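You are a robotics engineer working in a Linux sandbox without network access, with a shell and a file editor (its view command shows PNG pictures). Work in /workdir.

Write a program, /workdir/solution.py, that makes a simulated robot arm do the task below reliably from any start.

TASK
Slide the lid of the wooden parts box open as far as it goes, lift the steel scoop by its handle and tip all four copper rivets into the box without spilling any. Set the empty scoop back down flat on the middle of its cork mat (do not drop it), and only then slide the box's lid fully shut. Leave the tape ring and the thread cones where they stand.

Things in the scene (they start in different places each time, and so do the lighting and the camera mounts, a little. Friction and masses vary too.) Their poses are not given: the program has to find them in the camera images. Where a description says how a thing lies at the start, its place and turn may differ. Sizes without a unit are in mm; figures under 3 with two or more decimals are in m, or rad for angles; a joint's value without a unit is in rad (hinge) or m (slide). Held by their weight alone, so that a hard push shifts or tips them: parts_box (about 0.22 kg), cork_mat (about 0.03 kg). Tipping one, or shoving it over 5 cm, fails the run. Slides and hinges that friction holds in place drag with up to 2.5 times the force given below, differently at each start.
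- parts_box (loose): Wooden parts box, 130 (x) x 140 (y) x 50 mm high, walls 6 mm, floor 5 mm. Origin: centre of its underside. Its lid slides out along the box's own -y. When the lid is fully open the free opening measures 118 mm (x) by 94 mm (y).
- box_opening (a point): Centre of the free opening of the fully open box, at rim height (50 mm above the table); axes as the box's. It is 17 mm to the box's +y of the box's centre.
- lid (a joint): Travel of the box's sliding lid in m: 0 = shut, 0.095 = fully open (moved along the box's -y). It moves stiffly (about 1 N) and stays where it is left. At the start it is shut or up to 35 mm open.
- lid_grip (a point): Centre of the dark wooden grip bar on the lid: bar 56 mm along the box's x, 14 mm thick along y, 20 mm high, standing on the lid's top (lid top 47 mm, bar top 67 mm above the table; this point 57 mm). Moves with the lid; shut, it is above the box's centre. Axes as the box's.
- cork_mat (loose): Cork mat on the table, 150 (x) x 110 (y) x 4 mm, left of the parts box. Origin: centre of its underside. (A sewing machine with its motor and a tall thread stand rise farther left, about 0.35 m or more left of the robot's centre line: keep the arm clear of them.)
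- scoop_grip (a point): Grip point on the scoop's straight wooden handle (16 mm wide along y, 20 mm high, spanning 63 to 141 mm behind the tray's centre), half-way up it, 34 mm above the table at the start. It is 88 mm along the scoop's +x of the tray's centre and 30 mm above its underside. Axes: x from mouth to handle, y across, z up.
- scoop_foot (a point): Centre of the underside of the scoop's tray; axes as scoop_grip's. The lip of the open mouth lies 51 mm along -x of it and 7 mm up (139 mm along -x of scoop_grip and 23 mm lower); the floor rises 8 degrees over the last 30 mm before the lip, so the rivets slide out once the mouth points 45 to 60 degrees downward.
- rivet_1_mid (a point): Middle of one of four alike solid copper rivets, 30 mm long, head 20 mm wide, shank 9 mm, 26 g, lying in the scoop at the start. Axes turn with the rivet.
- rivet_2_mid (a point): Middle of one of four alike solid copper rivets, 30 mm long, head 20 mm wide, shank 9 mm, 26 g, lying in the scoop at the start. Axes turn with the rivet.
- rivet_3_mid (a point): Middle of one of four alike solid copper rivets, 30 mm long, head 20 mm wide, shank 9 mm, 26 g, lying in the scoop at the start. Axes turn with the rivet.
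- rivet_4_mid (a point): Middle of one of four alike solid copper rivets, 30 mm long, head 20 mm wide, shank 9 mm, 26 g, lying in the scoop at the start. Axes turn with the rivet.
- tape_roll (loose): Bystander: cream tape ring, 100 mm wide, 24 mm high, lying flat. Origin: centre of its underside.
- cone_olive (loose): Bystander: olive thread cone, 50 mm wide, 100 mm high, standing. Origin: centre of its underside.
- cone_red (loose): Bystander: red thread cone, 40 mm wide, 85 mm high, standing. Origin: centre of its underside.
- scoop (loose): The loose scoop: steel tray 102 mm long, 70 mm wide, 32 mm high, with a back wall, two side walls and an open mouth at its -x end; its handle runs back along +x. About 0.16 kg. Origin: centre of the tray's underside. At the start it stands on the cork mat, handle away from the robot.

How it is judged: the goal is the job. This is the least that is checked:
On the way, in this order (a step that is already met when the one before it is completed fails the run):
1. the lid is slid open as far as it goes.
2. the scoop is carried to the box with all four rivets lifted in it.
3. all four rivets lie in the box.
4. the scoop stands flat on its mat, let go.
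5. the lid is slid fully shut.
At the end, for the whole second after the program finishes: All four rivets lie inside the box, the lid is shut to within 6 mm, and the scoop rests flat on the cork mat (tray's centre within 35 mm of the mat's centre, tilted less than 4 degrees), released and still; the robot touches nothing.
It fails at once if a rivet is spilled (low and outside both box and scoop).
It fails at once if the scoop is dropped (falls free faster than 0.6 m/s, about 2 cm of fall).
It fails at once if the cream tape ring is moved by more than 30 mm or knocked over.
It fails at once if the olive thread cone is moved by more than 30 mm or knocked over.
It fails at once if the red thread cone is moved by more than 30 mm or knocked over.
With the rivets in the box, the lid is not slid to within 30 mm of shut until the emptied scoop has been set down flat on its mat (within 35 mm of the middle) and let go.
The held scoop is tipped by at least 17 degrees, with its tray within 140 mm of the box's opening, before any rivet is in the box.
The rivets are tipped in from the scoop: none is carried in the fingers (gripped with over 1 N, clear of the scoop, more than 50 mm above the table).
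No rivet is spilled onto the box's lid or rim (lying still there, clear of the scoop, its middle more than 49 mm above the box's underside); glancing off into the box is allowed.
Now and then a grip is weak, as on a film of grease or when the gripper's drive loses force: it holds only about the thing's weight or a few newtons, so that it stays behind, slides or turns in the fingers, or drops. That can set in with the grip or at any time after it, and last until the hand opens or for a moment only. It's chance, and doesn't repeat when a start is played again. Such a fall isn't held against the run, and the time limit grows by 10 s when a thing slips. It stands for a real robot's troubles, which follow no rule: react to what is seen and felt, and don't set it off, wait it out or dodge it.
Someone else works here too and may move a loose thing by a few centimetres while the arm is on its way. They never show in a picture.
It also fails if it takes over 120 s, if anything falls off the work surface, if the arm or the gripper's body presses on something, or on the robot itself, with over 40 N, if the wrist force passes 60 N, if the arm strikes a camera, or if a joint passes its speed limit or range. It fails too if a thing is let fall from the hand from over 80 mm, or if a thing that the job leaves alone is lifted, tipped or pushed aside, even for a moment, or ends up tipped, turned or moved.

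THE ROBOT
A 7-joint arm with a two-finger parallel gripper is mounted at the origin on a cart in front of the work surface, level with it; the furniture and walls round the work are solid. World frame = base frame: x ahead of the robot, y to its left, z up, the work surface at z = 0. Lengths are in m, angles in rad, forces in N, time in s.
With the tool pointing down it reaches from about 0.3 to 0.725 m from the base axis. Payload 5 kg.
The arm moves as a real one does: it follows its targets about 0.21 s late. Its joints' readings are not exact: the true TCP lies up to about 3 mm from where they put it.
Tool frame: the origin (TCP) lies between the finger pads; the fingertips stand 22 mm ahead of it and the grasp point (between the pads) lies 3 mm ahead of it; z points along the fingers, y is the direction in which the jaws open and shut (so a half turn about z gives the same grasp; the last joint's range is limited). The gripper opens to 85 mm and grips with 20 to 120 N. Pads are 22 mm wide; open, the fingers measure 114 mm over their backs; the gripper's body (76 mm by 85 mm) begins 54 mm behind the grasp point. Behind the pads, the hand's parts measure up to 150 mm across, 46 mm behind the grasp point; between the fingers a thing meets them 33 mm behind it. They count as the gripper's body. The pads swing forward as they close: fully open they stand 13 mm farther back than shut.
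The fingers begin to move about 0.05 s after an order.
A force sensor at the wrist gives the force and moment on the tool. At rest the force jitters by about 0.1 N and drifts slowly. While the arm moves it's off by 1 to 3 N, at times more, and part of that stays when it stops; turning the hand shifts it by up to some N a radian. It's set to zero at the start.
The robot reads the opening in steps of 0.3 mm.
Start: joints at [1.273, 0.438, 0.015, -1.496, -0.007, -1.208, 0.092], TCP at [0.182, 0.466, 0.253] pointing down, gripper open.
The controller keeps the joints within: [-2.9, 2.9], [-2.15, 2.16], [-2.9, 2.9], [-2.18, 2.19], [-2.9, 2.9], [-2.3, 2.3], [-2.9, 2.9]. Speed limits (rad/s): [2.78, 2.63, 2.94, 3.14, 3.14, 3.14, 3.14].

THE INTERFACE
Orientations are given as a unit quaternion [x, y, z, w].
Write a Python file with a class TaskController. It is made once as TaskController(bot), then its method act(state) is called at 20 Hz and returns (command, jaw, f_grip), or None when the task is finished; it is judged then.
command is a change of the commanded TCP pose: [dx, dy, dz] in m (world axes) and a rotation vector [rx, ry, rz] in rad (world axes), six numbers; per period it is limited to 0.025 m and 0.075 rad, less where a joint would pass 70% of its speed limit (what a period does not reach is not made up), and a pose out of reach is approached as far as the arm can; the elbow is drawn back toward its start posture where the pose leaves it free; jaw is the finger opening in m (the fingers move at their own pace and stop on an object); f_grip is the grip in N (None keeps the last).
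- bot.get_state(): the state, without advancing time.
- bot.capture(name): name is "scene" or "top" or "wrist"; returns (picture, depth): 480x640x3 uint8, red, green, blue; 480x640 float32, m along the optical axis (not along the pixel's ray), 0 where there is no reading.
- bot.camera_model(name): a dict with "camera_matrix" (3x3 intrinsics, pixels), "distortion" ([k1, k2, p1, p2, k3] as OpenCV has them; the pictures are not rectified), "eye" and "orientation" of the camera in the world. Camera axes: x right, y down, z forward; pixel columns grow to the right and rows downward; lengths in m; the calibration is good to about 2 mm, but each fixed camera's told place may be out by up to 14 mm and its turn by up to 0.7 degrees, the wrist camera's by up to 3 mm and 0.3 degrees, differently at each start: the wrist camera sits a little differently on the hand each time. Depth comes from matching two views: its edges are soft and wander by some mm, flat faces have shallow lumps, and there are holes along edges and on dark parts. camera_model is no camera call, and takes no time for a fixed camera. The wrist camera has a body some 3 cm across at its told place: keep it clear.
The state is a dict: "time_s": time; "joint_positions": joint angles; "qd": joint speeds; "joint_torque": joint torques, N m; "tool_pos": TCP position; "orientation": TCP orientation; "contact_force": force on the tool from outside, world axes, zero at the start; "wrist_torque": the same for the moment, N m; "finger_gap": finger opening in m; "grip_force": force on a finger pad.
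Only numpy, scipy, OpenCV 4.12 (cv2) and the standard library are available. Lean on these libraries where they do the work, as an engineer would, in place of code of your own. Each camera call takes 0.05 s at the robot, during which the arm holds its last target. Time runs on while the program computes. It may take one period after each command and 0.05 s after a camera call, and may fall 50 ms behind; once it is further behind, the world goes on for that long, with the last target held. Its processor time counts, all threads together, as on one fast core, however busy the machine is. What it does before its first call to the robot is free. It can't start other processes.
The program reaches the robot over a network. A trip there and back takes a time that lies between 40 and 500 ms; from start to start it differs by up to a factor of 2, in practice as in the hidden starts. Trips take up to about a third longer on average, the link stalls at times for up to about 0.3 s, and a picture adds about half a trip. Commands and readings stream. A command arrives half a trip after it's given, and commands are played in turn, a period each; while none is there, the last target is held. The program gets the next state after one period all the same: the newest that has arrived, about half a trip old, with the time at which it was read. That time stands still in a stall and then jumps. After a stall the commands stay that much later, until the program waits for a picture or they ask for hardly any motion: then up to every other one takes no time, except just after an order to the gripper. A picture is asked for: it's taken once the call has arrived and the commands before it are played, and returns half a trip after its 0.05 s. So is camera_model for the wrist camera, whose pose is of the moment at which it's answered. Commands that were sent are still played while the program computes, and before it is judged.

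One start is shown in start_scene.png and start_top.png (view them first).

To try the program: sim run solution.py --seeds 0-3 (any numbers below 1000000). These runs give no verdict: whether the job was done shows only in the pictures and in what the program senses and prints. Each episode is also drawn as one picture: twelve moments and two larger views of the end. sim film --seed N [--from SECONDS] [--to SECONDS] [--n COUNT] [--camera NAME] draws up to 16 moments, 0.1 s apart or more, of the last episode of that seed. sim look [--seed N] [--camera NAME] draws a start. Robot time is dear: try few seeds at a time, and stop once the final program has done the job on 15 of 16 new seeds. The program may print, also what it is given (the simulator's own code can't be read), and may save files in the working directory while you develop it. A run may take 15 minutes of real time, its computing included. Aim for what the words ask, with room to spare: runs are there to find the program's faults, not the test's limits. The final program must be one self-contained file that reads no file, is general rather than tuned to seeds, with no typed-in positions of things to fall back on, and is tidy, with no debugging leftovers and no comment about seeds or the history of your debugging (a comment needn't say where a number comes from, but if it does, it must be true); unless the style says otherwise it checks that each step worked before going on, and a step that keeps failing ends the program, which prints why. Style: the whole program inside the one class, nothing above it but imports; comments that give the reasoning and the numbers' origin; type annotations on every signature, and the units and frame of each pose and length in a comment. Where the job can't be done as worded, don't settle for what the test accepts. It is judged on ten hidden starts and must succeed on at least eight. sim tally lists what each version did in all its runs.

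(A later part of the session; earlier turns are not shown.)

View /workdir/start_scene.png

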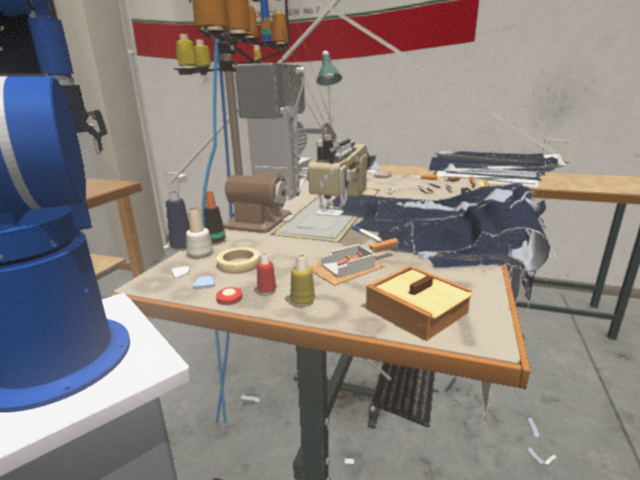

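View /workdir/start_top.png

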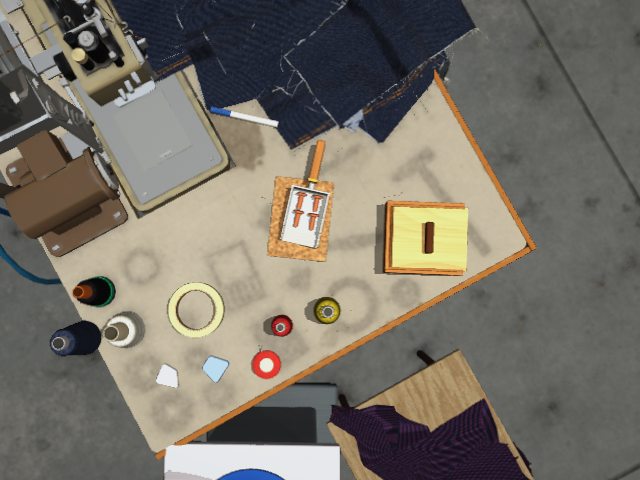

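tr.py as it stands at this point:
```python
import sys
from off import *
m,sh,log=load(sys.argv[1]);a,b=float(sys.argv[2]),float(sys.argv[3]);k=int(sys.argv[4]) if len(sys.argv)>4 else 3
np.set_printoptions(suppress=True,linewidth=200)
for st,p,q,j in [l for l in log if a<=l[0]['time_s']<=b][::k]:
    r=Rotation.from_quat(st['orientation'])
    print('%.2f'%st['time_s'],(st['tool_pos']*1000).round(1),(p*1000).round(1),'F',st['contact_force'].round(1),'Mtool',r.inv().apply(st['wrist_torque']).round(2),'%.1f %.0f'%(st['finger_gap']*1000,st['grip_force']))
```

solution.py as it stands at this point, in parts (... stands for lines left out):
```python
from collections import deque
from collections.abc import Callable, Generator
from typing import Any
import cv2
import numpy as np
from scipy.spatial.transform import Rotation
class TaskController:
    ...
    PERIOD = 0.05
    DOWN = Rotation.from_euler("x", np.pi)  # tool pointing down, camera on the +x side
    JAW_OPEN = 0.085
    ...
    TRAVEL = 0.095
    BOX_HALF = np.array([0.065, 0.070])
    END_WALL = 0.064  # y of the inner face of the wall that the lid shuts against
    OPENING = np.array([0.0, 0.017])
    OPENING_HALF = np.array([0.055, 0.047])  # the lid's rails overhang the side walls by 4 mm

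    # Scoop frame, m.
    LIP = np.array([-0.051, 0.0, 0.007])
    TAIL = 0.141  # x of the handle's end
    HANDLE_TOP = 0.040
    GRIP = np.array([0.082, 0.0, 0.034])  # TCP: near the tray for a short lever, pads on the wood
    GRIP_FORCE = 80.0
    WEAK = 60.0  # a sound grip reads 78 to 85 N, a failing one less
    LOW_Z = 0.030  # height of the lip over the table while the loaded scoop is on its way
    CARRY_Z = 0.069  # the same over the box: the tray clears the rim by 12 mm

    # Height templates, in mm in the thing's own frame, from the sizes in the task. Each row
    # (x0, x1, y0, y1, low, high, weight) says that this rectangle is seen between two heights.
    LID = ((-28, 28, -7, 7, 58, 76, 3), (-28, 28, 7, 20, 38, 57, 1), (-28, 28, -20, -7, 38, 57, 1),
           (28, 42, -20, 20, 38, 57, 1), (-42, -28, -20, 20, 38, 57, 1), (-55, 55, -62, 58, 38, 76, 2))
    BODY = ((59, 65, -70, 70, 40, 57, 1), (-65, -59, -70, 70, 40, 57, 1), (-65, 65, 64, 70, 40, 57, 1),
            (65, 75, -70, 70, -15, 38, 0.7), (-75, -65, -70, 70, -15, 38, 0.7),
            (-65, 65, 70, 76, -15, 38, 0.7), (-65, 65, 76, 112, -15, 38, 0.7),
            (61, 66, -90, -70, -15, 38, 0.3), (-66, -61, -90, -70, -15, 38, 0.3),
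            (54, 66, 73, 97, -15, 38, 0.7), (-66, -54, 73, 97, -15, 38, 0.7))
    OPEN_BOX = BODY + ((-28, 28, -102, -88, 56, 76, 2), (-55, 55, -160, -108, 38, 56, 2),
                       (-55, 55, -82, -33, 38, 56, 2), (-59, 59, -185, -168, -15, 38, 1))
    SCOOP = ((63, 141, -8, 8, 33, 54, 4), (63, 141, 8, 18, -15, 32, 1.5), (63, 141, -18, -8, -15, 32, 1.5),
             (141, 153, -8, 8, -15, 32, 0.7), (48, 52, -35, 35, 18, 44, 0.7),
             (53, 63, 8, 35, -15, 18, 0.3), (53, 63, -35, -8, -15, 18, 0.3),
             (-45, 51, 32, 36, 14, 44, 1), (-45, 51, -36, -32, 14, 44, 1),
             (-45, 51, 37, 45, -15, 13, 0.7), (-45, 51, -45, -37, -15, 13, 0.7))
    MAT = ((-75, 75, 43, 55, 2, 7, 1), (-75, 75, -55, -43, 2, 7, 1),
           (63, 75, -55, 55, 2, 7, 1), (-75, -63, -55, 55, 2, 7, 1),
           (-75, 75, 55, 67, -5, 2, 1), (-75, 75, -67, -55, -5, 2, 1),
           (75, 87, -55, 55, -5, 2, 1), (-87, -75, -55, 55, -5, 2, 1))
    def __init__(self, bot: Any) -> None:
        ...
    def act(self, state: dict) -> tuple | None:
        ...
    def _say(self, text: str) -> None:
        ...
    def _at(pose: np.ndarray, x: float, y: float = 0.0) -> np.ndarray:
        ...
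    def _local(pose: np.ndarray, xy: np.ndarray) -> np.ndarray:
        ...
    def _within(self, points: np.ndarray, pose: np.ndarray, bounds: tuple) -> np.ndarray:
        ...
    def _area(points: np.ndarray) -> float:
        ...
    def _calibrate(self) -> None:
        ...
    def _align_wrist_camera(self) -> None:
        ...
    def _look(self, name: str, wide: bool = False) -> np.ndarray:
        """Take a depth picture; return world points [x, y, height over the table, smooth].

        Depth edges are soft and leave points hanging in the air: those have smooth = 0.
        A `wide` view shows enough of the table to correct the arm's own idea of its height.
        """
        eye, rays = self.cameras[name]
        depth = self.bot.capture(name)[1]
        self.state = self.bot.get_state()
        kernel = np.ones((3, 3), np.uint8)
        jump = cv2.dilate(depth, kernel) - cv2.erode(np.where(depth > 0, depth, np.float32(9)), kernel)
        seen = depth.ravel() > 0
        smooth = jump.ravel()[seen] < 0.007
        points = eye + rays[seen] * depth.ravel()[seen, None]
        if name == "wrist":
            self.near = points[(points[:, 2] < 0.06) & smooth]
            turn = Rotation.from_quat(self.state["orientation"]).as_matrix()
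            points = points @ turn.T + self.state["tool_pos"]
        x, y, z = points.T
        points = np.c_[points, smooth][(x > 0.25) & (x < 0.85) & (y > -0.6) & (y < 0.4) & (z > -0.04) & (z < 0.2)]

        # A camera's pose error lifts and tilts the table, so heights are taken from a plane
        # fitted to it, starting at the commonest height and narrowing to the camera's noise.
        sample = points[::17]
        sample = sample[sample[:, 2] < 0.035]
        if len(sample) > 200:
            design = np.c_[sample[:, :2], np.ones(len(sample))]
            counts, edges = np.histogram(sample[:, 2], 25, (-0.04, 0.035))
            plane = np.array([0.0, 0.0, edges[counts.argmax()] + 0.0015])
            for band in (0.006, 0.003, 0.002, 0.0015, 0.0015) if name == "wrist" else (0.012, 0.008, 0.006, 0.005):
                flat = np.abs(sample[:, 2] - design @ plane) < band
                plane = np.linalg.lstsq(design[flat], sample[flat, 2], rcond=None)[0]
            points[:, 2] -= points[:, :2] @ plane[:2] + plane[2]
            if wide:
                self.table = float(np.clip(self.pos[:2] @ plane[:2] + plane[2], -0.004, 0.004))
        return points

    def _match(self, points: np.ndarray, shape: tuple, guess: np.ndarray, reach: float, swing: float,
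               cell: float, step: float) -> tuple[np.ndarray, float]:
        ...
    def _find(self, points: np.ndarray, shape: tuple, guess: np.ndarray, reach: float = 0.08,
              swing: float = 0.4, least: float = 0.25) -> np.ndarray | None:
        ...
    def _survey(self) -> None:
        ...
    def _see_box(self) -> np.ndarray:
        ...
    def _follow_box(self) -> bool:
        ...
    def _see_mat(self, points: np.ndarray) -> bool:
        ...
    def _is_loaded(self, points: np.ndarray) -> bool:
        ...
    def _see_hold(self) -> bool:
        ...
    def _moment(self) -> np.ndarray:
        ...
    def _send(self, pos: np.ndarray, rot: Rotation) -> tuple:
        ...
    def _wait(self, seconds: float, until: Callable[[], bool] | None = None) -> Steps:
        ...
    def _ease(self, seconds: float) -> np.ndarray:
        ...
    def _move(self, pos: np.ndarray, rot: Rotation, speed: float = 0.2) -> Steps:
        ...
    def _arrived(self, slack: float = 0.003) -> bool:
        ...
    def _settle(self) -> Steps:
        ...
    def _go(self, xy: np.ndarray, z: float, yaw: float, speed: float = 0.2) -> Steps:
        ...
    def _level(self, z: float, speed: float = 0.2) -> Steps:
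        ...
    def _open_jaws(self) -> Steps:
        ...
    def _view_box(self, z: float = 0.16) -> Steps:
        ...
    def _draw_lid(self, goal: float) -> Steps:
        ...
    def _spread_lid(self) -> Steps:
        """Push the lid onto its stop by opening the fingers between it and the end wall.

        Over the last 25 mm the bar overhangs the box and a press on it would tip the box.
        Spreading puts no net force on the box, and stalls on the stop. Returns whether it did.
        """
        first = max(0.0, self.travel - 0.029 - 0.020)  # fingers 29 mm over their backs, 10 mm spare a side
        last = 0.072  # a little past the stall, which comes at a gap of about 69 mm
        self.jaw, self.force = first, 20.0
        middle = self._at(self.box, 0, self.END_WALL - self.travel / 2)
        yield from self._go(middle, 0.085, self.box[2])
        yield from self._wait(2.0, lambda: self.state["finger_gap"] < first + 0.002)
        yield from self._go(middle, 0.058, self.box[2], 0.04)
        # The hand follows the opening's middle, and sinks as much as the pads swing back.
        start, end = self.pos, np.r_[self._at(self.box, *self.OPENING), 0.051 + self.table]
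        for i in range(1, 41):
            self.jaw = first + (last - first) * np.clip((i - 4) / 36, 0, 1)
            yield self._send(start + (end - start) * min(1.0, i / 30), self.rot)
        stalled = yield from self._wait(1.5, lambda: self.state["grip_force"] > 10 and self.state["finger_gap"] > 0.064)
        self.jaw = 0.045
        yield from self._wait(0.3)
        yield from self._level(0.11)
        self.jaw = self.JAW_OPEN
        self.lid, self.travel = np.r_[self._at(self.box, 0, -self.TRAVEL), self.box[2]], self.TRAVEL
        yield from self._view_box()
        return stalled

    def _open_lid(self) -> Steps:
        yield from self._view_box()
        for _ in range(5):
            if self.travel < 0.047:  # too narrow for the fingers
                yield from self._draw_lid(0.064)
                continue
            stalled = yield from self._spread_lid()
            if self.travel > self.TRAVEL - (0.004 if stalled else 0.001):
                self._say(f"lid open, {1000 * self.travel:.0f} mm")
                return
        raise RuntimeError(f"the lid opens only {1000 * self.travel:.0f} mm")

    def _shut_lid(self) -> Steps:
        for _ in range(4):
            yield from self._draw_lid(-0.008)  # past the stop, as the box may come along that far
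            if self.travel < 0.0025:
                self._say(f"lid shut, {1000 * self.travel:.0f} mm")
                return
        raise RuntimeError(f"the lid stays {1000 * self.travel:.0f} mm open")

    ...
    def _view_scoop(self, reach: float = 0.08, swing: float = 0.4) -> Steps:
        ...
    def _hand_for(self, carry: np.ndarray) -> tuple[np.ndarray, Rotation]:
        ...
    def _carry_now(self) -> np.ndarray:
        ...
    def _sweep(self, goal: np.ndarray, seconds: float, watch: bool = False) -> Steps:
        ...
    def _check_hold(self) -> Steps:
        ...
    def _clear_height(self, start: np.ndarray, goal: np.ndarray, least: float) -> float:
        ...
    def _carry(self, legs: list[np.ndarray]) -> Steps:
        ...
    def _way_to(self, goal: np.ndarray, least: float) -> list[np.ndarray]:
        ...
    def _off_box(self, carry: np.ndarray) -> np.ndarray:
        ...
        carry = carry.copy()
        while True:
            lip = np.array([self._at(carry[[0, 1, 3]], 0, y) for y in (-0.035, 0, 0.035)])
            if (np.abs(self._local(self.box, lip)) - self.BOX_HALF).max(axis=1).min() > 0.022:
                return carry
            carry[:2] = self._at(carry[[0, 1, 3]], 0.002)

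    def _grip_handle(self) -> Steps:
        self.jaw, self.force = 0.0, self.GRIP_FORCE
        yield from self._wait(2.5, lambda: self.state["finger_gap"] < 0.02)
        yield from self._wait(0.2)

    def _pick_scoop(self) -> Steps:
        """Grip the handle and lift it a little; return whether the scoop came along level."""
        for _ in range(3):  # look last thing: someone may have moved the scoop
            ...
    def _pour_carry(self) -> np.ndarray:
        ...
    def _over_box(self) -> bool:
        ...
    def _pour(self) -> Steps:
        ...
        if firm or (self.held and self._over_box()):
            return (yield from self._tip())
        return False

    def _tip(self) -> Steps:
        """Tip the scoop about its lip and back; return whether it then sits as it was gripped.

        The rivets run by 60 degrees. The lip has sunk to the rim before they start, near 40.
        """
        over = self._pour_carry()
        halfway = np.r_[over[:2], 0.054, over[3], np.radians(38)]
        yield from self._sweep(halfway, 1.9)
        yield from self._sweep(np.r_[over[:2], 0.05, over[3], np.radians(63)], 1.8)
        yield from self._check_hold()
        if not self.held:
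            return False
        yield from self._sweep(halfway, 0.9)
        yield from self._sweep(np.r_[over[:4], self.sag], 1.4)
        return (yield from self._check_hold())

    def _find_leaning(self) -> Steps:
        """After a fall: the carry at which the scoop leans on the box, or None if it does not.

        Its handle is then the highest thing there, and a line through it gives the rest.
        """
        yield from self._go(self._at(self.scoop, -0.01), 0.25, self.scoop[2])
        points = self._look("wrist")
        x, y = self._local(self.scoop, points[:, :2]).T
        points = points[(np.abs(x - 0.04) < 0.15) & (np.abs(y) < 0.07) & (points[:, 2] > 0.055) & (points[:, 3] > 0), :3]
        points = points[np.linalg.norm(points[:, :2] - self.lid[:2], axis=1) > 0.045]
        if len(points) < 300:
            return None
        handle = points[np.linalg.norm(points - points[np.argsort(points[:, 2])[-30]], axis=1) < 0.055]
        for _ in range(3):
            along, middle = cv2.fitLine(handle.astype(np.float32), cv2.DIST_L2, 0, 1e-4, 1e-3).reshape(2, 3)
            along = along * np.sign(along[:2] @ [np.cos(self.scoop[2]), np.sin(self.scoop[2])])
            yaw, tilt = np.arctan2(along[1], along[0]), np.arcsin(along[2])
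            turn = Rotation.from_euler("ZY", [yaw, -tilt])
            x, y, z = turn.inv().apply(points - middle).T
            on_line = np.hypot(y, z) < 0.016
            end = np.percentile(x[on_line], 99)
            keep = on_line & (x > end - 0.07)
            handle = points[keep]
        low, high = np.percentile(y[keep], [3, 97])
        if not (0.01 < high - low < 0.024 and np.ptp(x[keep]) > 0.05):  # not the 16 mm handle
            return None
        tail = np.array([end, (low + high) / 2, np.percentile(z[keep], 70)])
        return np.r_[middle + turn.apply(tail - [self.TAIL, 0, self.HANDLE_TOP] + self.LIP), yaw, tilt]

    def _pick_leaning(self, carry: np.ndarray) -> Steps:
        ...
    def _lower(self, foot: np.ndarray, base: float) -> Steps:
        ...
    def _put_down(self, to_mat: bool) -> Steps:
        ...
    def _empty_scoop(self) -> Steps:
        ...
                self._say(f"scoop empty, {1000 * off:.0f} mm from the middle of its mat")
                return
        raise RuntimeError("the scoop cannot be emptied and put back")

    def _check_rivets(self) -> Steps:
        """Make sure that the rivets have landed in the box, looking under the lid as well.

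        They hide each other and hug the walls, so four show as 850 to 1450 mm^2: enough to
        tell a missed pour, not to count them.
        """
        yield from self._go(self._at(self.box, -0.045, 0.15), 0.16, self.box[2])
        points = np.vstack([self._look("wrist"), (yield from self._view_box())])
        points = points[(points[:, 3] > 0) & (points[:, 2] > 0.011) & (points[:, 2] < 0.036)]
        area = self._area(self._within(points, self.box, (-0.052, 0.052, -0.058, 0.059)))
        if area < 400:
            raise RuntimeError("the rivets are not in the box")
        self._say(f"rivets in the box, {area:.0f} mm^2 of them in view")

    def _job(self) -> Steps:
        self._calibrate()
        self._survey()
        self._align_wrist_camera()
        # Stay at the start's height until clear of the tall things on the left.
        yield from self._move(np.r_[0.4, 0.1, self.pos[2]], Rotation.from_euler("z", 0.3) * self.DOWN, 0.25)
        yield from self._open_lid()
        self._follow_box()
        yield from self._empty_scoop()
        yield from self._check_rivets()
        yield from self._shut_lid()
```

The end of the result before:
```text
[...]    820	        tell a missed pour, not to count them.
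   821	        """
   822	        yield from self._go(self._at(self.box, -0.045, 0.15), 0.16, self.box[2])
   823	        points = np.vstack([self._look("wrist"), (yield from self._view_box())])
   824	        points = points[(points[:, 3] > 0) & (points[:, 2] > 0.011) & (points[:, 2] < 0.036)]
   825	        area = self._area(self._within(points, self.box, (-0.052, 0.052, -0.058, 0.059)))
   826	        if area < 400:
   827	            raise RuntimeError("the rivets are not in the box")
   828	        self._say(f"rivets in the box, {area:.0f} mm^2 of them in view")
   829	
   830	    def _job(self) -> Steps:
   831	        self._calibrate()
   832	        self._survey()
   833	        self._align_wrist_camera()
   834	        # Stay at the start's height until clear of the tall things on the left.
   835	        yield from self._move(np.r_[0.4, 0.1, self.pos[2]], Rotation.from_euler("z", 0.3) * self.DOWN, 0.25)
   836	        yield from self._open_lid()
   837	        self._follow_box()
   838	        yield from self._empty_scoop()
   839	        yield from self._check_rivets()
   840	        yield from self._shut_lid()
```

```bash
cd /workdir; python3 tr.py d/r_1799227431063.pk 71 73 6; cat > e7.py <<'E'
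exec(open('ed.py').read())
rep("WEAK = 60.0  # a sound grip reads 78 to 85 N, a failing one less","WEAK = 68.0  # N on a pad: a sound grip reads 78 to 85, a failing one about 60 or less")
rep("    GRIP_FORCE = 80.0\n","    GRIP_FORCE = 80.0  # N; holds about five times the loaded scoop's 0.16 N m\n".replace("holds about five times the loaded scoop's 0.16 N m","ample for the 0.16 N m with which the loaded scoop turns"))
rep("The rivets run by 60 degrees. The lip has sunk to the rim before they start, near 40.","The rivets run out at 45 to 60 degrees; the lip has sunk to the rim by then.")
rep("850 to 1450","800 to 1450")
rep("""        yield from self._wait(2.0, lambda: self.state["finger_gap"] < first + 0.002)
""","""        if not (yield from self._wait(2.0, lambda: self.state["finger_gap"] < first + 0.002)):
            raise RuntimeError("the gripper does not close")
""")
rep("""    def _grip_handle(self) -> Steps:
""","""    def _grip_handle(self) -> Steps:
        \"\"\"Close on the handle; `_check_hold` later tells whether that worked.\"\"\"
""")
rep("""    def _open_lid(self) -> Steps:
""","""    def _open_lid(self) -> Steps:
        \"\"\"Draw the lid by its bar until the fingers fit in the opening, then spread it to its stop.\"\"\"
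""")
rep("""    def _shut_lid(self) -> Steps:
""","""    def _shut_lid(self) -> Steps:
        \"\"\"Slide the lid until it is seen shut; the travel is measured to about 1.5 mm.\"\"\"
""")
rep("""    def _job(self) -> Steps:
""","""    def _job(self) -> Steps:
        \"\"\"The whole task. Each step checks its result and raises RuntimeError if it keeps failing.\"\"\"
""")
rep("""        points = points[(np.abs(x - 0.04) < 0.15) & (np.abs(y) < 0.07) & (points[:, 2] > 0.055) & (points[:, 3] > 0), :3]
        points = points[np.linalg.norm(points[:, :2] - self.lid[:2], axis=1) > 0.045]
""","""        over_rim = (points[:, 2] > 0.055) & (points[:, 3] > 0)
        off_bar = np.linalg.norm(points[:, :2] - self.lid[:2], axis=1) > 0.045
        points = points[(np.abs(x - 0.04) < 0.15) & (np.abs(y) < 0.07) & over_rim & off_bar, :3]
""")
rep("(0.01 < high - low < 0.024","(0.008 < high - low < 0.024")
rep("""        points = np.c_[points, smooth][(x > 0.25) & (x < 0.85) & (y > -0.6) & (y < 0.4) & (z > -0.04) & (z < 0.2)]
""","""        in_reach = (x > 0.25) & (x < 0.85) & (y > -0.6) & (y < 0.4) & (z > -0.04) & (z < 0.2)
        points = np.c_[points, smooth][in_reach]
""")
rep("        # Stay at the start's height until clear of the tall things on the left.","        # Keep the start's height to a world waypoint clear of the tall things on the left.")
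save()
E
python3 e7.py; sed -n 232,600p solution.py; awk 'length>120' solution.py
```

```text
71.05 [592.1  20.8  60.5] [592.   20.6  55.8] F [ 3.1 -0.1 -1.3] Mtool [-0.01  0.11  0.08] 15.3 23
71.34 [592.7  20.9  59.6] [592.   20.6  53.4] F [ 3.1 -0.3 -1.4] Mtool [0.   0.1  0.08] 15.3 23
71.63 [592.3  20.9  56.4] [592.   20.6  51.3] F [ 3.   0.1 -1.6] Mtool [0.   0.1  0.09] 15.3 23
71.94 [592.2  20.8  53.7] [592.   20.6  50.6] F [ 3.2 -0.1 -1.4] Mtool [0.02 0.11 0.1 ] 15.3 23
72.24 [592.1  20.9  51.8] [592.   20.6  49.8] F [ 3.4  0.1 -1.2] Mtool [-0.01  0.1   0.07] 15.3 23
72.54 [592.2  20.9  51.2] [592.   20.6  49.1] F [ 3.2  0.2 -0.3] Mtool [0.   0.06 0.09] 15.3 23
72.83 [592.3  20.8  50.5] [592.   20.6  49.1] F [3.6 0.5 1.5] Mtool [-0.02 -0.02  0.1 ] 15.3 24
        yaw = guess[2] + turns[0] + k * step
        xy = self._at(np.r_[guess[:2], yaw], (col - span) * cell, (row - span) * cell)
        return np.r_[xy, yaw], float(scores.max())

    def _find(self, points: np.ndarray, shape: tuple, guess: np.ndarray, reach: float = 0.08,
              swing: float = 0.4, least: float = 0.25) -> np.ndarray | None:
        """Pose of a thing in a wrist picture, coarse then fine; None if it scores under `least`."""
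        pose, _ = self._match(points, shape, guess, reach, swing, 0.003, 0.05)
        pose, score = self._match(points, shape, pose, 0.005, 0.06, 0.001, 0.012)
        return pose if score > least else None

    def _survey(self) -> None:
        """Rough poses of the lid and the scoop from above, searched over the arm's whole reach.

        The scoop's handle points away from the robot and the lid slides to its right, so
        both are searched within 50 degrees of that.
        """
        middle = np.array([0.52, -0.05, 0.0])  # of the part of the table that the arm reaches
        for _ in range(3):
            points = self._look("top")
            self.lid, lid_score = self._match(points, self.LID, middle, 0.39, 0.9, 0.003, 0.1)
            self.scoop, scoop_score = self._match(points, self.SCOOP, middle, 0.39, 0.9, 0.003, 0.075)
            if lid_score > 0.5 and scoop_score > 0.3:
                tall = points[points[:, 2] > 0.06, :3]
                self.tall = tall[np.linalg.norm(tall[:, :2] - self.lid[:2], axis=1) > 0.05]
                return
        raise RuntimeError("the top camera does not show the box and the scoop")

    def _see_box(self) -> np.ndarray:
        """Update the box, the lid and its travel from a wrist picture; return the points."""
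        for _ in range(2):
            points = self._look("wrist", wide=True)
            lid = self._find(points, self.LID, self.lid)
            if lid is None:
                continue
            box = self._find(points, self.BODY, np.r_[self._at(lid, 0, self.TRAVEL / 2), lid[2]], 0.051, 0.1)
            if box is not None and abs(self._local(box, lid[:2])[0]) < 0.006:
                self.box, self.lid = box, np.r_[lid[:2], box[2]]  # the long walls give the truer yaw
                self.travel = -self._local(box, lid[:2])[1]
                return points
        raise RuntimeError("the wrist camera does not show the box")

    def _follow_box(self) -> bool:
        """Check on the open box with the scene camera; if it has moved, follow it and say so.

        The hand hides the box from the other cameras while it holds the scoop. The scene
        camera's pose is off by up to 14 mm, so only the change since its last picture is used.
        """
        points = self._look("scene")
        if self.held:  # leave out the tray
            x, y = self._local(self._carry_now()[[0, 1, 3]], points[:, :2]).T
            points = points[(x < -0.02) | (np.abs(y) > 0.055) | (points[:, 2] < 0.054)]
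        pose, _ = self._match(points, self.OPEN_BOX, self.box, 0.07, 0.4, 0.004, 0.05)
        pose, score = self._match(points, self.OPEN_BOX, pose, 0.009, 0.06, 0.003, 0.02)
        if score < 0.25:
            return False
        before, self.side = self.side, pose
        if before is None or np.linalg.norm(self._at(pose, *self.OPENING) - self._at(before, *self.OPENING)) < 0.008:
            return False
        self.box = self.box + pose - before
        self.lid = np.r_[self._at(self.box, 0, -self.travel), self.box[2]]
        self._say("the box has moved")
        return True

    def _see_mat(self, points: np.ndarray) -> bool:
        """Update the mat's pose if these wrist points show enough of it."""
        mat = self._find(points, self.MAT, self.mat, least=0.35)
        if mat is not None:
            self.mat = mat
        return mat is not None

    def _is_loaded(self, points: np.ndarray) -> bool:
        """Whether anything lies in the standing scoop. One rivet covers about 300 mm^2."""
        inside = self._within(points[points[:, 3] > 0], self.scoop, (-0.048, 0.043, -0.028, 0.028))
        floor = self.base + np.interp(inside[:, 0], [-0.051, -0.021], [0.007, 0.002])
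        area = self._area(inside[inside[:, 2] > floor + 0.006])
        return area > 100

    def _see_hold(self) -> bool:
        """Measure how the scoop sits in the fingers in the last wrist picture; True if as gripped.

        The handle's tail lies right under the camera: a line through its top gives the turn in
        the fingers, and where that line ends gives the slide.
        """
        x, y, z = self.near.T
        palm = (x < 0.045) & (z < -0.04)
        strip = self.near[(x > 0.004) & (x < 0.085) & (np.abs(y) < 0.004) & (z < 0.018) & ~palm][:, [0, 2]]
        top = strip[strip[:, 0] < 0.03]  # start between the pads, where nothing else can be
        self.held = self.state["finger_gap"] > 0.008 and len(top) > 60
        if not self.held:
            return False
        for _ in range(2):
            line = cv2.fitLine(top.astype(np.float32), cv2.DIST_HUBER, 0.001, 1e-4, 1e-3).ravel()
            along, point = line[:2] * np.sign(line[0]), line[2:]
            up = np.array([along[1], -along[0]])  # tool [x, z]; the tool's z points down
            top = strip[np.abs((strip - point) @ up) < 0.003]
        self.sag = float(np.arctan2(-along[1], along[0]))
        self.hold = np.array([self.TAIL - np.percentile(top @ along, 99), 0.0, self.HANDLE_TOP - point @ up])
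        return bool(abs(self.sag) < 0.1 and np.linalg.norm(self.hold - self.grasp) < 0.008
                    and self.state["grip_force"] > self.WEAK)

    # ------------------------------------------------------------------ moving

    def _moment(self) -> np.ndarray:
        """Wrist moment in the tool frame, N m. It is far steadier than the force reading."""
        return Rotation.from_quat(self.state["orientation"]).inv().apply(self.state["wrist_torque"])

    def _send(self, pos: np.ndarray, rot: Rotation) -> tuple:
        """The command that takes the commanded TCP to this world position and orientation."""
        command = np.r_[pos - self.pos, (rot * self.rot.inv()).as_rotvec()]
        self.pos, self.rot = np.array(pos), rot
        return command, self.jaw, self.force

    def _wait(self, seconds: float, until: Callable[[], bool] | None = None) -> Steps:
        """Hold still for so long, or until the condition is met; return whether it was."""
        for _ in range(round(seconds / self.PERIOD)):
            yield self._send(self.pos, self.rot)
            if until and until():
                return True
        return False

    def _ease(self, seconds: float) -> np.ndarray:
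        """Progress from 0 to 1 for each period of a move that starts and ends gently."""
        count = max(int(np.ceil(seconds / self.PERIOD)), 1)
        return 0.5 - 0.5 * np.cos(np.pi * np.arange(1, count + 1) / count)

    def _move(self, pos: np.ndarray, rot: Rotation, speed: float = 0.2) -> Steps:
        """Straight move of the TCP at a mean `speed`; peaks stay well under the command limits."""
        start, facing = self.pos, self.rot
        turn = (rot * facing.inv()).as_rotvec()
        length = np.linalg.norm(pos - start)
        for u in self._ease(max(length / speed, np.linalg.norm(turn) / 0.8, np.sqrt(length / 0.15))):
            yield self._send(start + u * (pos - start), Rotation.from_rotvec(u * turn) * facing)

    def _arrived(self, slack: float = 0.003) -> bool:
        """Whether the TCP is about still on its target; joint friction makes it hunt by 2 to 3 mm."""
        old, new = self.recent[0], self.state
        moved = np.linalg.norm(new["tool_pos"] - old["tool_pos"])
        turn = (Rotation.from_quat(new["orientation"]) * self.rot.inv()).magnitude()
        return bool(np.linalg.norm(new["tool_pos"] - self.pos) < slack and turn < 5 * slack
                    and moved < 0.015 * (new["time_s"] - old["time_s"]))

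    def _settle(self) -> Steps:
        """Wait for the arm, and make up any part of the way that the controller dropped."""
        for _ in range(2):
            if (yield from self._wait(1.6, self._arrived)) or (yield from self._wait(1.2, lambda: self._arrived(0.006))):
                return
            if np.linalg.norm(self.state["contact_force"]) > 15:
                raise RuntimeError("the hand is blocked")
            pos, rot = self.pos, self.rot
            self.pos, self.rot = np.array(self.state["tool_pos"]), Rotation.from_quat(self.state["orientation"])
            yield from self._move(pos, rot, 0.05)
        raise RuntimeError(f"the arm cannot reach {self.pos.round(3)}")

    def _go(self, xy: np.ndarray, z: float, yaw: float, speed: float = 0.2) -> Steps:
        """Take the TCP, pointing down, to `z` over the table at `xy`, and wait for it."""
        yield from self._move(np.r_[xy, z + self.table], Rotation.from_euler("z", yaw) * self.DOWN, speed)
        yield from self._settle()

    def _level(self, z: float, speed: float = 0.2) -> Steps:
        """Move the TCP straight up or down to `z` over the table."""
        yield from self._move(np.r_[self.pos[:2], z + self.table], self.rot, speed)

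    def _open_jaws(self) -> Steps:
        self.jaw = self.JAW_OPEN
        if not (yield from self._wait(3.0, lambda: self.state["finger_gap"] > 0.04)):
            raise RuntimeError("the gripper does not open")

    # ------------------------------------------------------------------ the lid

    def _view_box(self, z: float = 0.16) -> Steps:
        """Look at the whole box with the TCP at height `z`, the fingers drawn back; return the points."""
        yield from self._go(self._at(self.lid, -0.035, 0.01 + 0.8 * self.travel), z, self.lid[2])
        return self._see_box()

    def _draw_lid(self, goal: float) -> Steps:
        """Slide the lid by its bar toward a travel of `goal`, then look at the result.

        The lid drags (up to about 3 N) more than the box does on the table (about 0.7 N), so the
        box must be pressed down meanwhile. Through a firm grip the stiff arm would press with
        over 60 N within a millimetre. The bar is therefore only pinched, with about 7 N, and
        the pads creep down it all the way: their friction is a steady press of 15 to 25 N.
        The joints break loose with a jolt of 2 to 3 mm, so the pinch is taken on the move.
        """
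        run_up, speed, pinch = 0.022, 0.035, 0.0136  # the fingers yield 17 N a mm on the 14 mm bar
        top = 0.083  # TCP height at the pinch: the fingertips overlap the bar by 6 mm
        sign = np.sign(self.travel - goal)  # direction along the box's y
        for _ in range(3):  # look at the bar last thing: someone may have moved the box
            yield from self._go(self._at(self.lid, 0, -sign * run_up), top + 0.003, self.lid[2])
            lid = self._find(self._look("wrist"), self.LID, self.lid)
            if lid is not None and np.linalg.norm(lid[:2] - self.lid[:2]) < 0.007 and abs(lid[2] - self.lid[2]) < 0.05:
                self.lid[:2] = lid[:2]
                break
            yield from self._level(0.12)
            yield from self._view_box()
        else:
            raise RuntimeError("the box keeps moving")

        length = abs(goal - self.travel)
        slope = min(0.1, 0.0065 / length)  # the fingertips end some 6 mm over the lid
        start, facing = self.pos, self.rot
        turn = (Rotation.from_euler("z", self.lid[2]) * self.DOWN * facing.inv()).as_rotvec()
        miss = start - np.r_[self._at(self.lid, 0, -sign * run_up), self.table + top + slope * run_up]
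        unloaded, pressed_at = self.state["contact_force"][2], 0.0
        self.force = 20.0
        sent = [-run_up] * 6  # commanded distances past the bar's starting place, one a period
        for i in range(1, round((3.0 + length / speed) / self.PERIOD)):
            done = sign * self._local(self.lid, self.state["tool_pos"][:2])[1]
            press = self.state["contact_force"][2] - unloaded
            if done < 0.003 or press > 4:
                pressed_at = done
            if done - pressed_at > 0.010 or press > 40:
                self._say(f"letting go of the lid: pressing with {press:.0f} N")
                break
            if done > length - 0.003:
                break
            if done > 0.003:  # the pads' friction varies: trim the pinch to keep the press in range
                pinch = np.clip(pinch + 1e-5 * (int(press > 22) - int(press < 10)), 0.0132, 0.0138)
            # The box slides until the press has built, so the hand slows and dips at the pinch
            # (the moving arm yields 1 mm per 6 N). The fingers lag 0.25 s less than the arm.
            pace = np.interp(sent[-1], [-0.006, -0.002, 0.005, 0.009], [speed, 0.014, 0.014, speed])
            sent.append(min(sent[-1] + pace * self.PERIOD, length))
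            self.jaw = min(self.JAW_OPEN, pinch + 2.5 * max(0.0, -sent[-6]))
            z = self.table + top - slope * sent[-1] - np.interp(sent[-1], [0.0, 0.003], [0.0, 0.0025])
            blend = min(1.0, i / 8)
            yield self._send(np.r_[self._at(self.lid, 0, sign * sent[-1]), z] + (1 - blend) * miss,
                             Rotation.from_rotvec(blend * turn) * facing)
        yield from self._open_jaws()
        self.lid, self.travel = np.r_[self.pos[:2], self.lid[2]], np.clip(self.travel - sign * done, 0, self.TRAVEL)
        yield from self._level(0.1)
        yield from self._view_box(0.13)

    def _spread_lid(self) -> Steps:
        """Push the lid onto its stop by opening the fingers between it and the end wall.

        Over the last 25 mm the bar overhangs the box and a press on it would tip the box.
        Spreading puts no net force on the box, and stalls on the stop. Returns whether it did.
        """
        first = max(0.0, self.travel - 0.029 - 0.020)  # fingers 29 mm over their backs, 10 mm spare a side
        last = 0.072  # a little past the stall, which comes at a gap of about 69 mm
        self.jaw, self.force = first, 20.0
        middle = self._at(self.box, 0, self.END_WALL - self.travel / 2)
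        yield from self._go(middle, 0.085, self.box[2])
        if not (yield from self._wait(2.0, lambda: self.state["finger_gap"] < first + 0.002)):
            raise RuntimeError("the gripper does not close")
        yield from self._go(middle, 0.058, self.box[2], 0.04)
        # The hand follows the opening's middle, and sinks as much as the pads swing back.
        start, end = self.pos, np.r_[self._at(self.box, *self.OPENING), 0.051 + self.table]
        for i in range(1, 41):
            self.jaw = first + (last - first) * np.clip((i - 4) / 36, 0, 1)
            yield self._send(start + (end - start) * min(1.0, i / 30), self.rot)
        stalled = yield from self._wait(1.5, lambda: self.state["grip_force"] > 10 and self.state["finger_gap"] > 0.064)
        self.jaw = 0.045
        yield from self._wait(0.3)
        yield from self._level(0.11)
        self.jaw = self.JAW_OPEN
        self.lid, self.travel = np.r_[self._at(self.box, 0, -self.TRAVEL), self.box[2]], self.TRAVEL
        yield from self._view_box()
        return stalled

    def _open_lid(self) -> Steps:
        """Draw the lid by its bar until the fingers fit in the opening, then spread it to its stop."""
        yield from self._view_box()
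        for _ in range(5):
            if self.travel < 0.047:  # too narrow for the fingers
                yield from self._draw_lid(0.064)
                continue
            stalled = yield from self._spread_lid()
            if self.travel > self.TRAVEL - (0.004 if stalled else 0.001):
                self._say(f"lid open, {1000 * self.travel:.0f} mm")
                return
        raise RuntimeError(f"the lid opens only {1000 * self.travel:.0f} mm")

    def _shut_lid(self) -> Steps:
        """Slide the lid until it is seen shut; the travel is measured to about 1.5 mm."""
        for _ in range(4):
            yield from self._draw_lid(-0.008)  # past the stop, as the box may come along that far
            if self.travel < 0.0025:
                self._say(f"lid shut, {1000 * self.travel:.0f} mm")
                return
        raise RuntimeError(f"the lid stays {1000 * self.travel:.0f} mm open")

    # ------------------------------------------------------------------ the scoop

    def _view_scoop(self, reach: float = 0.08, swing: float = 0.4) -> Steps:
        """Look at the standing scoop from straight above; return the points."""
        for _ in range(3):
            yield from self._go(self._at(self.scoop, -0.01), 0.17, self.scoop[2])
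            points = self._look("wrist", wide=True)
            scoop = self._find(points, self.SCOOP, self.scoop, reach, swing)
            if scoop is None:
                continue
            self.scoop = scoop
            top = self._within(points, scoop, (0.07, 0.13, -0.004, 0.004))[:, 2]
            if len(top) > 300:  # otherwise the handle is out of the picture: move over and look again
                self.base = float(np.median(top)) - self.HANDLE_TOP
                raised = points[(points[:, 2] > 0.01) & (points[:, 2] < 0.11) & (points[:, 3] > 0), :3][::3]
                x, y = self._local(scoop, raised[:, :2]).T
                self.clutter = raised[(x < -0.06) | (x > 0.15) | (np.abs(y) > np.where(x < 0.06, 0.044, 0.016))]
                return points
        raise RuntimeError("the wrist camera does not show the scoop standing")

    def _hand_for(self, carry: np.ndarray) -> tuple[np.ndarray, Rotation]:
        """TCP position and orientation that put the held scoop at this carry."""
        scoop = Rotation.from_euler("ZY", [carry[3], -carry[4]])
        hand = scoop * Rotation.from_euler("y", self.sag) * self.DOWN
        return carry[:3] + [0, 0, self.table] + scoop.apply(self.hold - self.LIP), hand

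    def _carry_now(self) -> np.ndarray:
        """The carry that the commanded TCP gives the held scoop."""
        scoop = self.rot * self.DOWN.inv() * Rotation.from_euler("y", -self.sag)
        yaw, pitch, _ = scoop.as_euler("ZYX")
        return np.r_[self.pos - [0, 0, self.table] - scoop.apply(self.hold - self.LIP), yaw, -pitch]

    def _sweep(self, goal: np.ndarray, seconds: float, watch: bool = False) -> Steps:
        """Move the held scoop to a carry, turning it about its lip; False if cut short by a slip.

        The level scoop hangs on the fingers with 0.09 (empty) to 0.16 N m. The reading wanders
        by 0.05 N m and changes by about 1 N m per rad of tilt. With `watch`, a weak grip or a
        lasting change of 0.09 N m beyond that counts as a slip.
        """
        start, moment, odd = self._carry_now(), self._moment(), 0
        limit = 0.09 + 1.3 * abs(goal[4] - start[4]) + 1.3 * abs(start[4] - self.sag)
        for u in self._ease(seconds):
            odd = odd + 1 if watch and abs(self._moment()[1] - moment[1]) > limit else 0
            if odd >= 3 or self.state["finger_gap"] < 0.008 or (watch and self.state["grip_force"] < self.WEAK):
                return False
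            yield self._send(*self._hand_for(start + u * (goal - start)))
        return True

    def _check_hold(self) -> Steps:
        """Stop and look at the handle; return whether the scoop still sits as it was gripped."""
        yield from self._settle()
        self._see_mat(self._look("wrist"))
        firm = self._see_hold()
        if not firm:
            self._say("the scoop has slipped" if self.held else "the scoop has left the fingers")
        return firm

    def _clear_height(self, start: np.ndarray, goal: np.ndarray, least: float) -> float:
        """Lip height, `least` or more, that takes the scoop over whatever is between two carries.

        The scoop's outline is widened by 12 mm for what the wrist camera saw, and by 35 mm for
        the tall things, which only the less exact top camera is sure to have seen.
        """
        height = least
        for carry in np.linspace(start, goal, 16):
            for points, margin, above in ((self.clutter, 0.012, 0.022), (self.tall, 0.035, 0.035)):
                outline = (-margin, 0.19, -0.035 - margin, 0.035 + margin)
                under = self._within(points, carry[[0, 1, 3]], outline)[:, 2]
                if len(under) > 8:
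                    height = max(height, np.percentile(under, 98) + above)
        return height

    def _carry(self, legs: list[np.ndarray]) -> Steps:
        """Take the scoop through these carries in turn; False if it slips on the way."""
        for leg in legs:
            for watch in (True, True, False):  # a false alarm costs a look
                way = leg - self._carry_now()
                seconds = max(np.sqrt(np.linalg.norm(way[:3]) / 0.06), np.abs(way[3:]).max() / 0.55)
                if (yield from self._sweep(leg, seconds, watch)):
                    break
                if not (yield from self._check_hold()):
                    return False
        return True

    def _way_to(self, goal: np.ndarray, least: float) -> list[np.ndarray]:
        """Two carries: up to a clear height of `least` or more, and across to over the goal."""
        start = self._carry_now()
            if (yield from self._wait(1.6, self._arrived)) or (yield from self._wait(1.2, lambda: self._arrived(0.006))):
```

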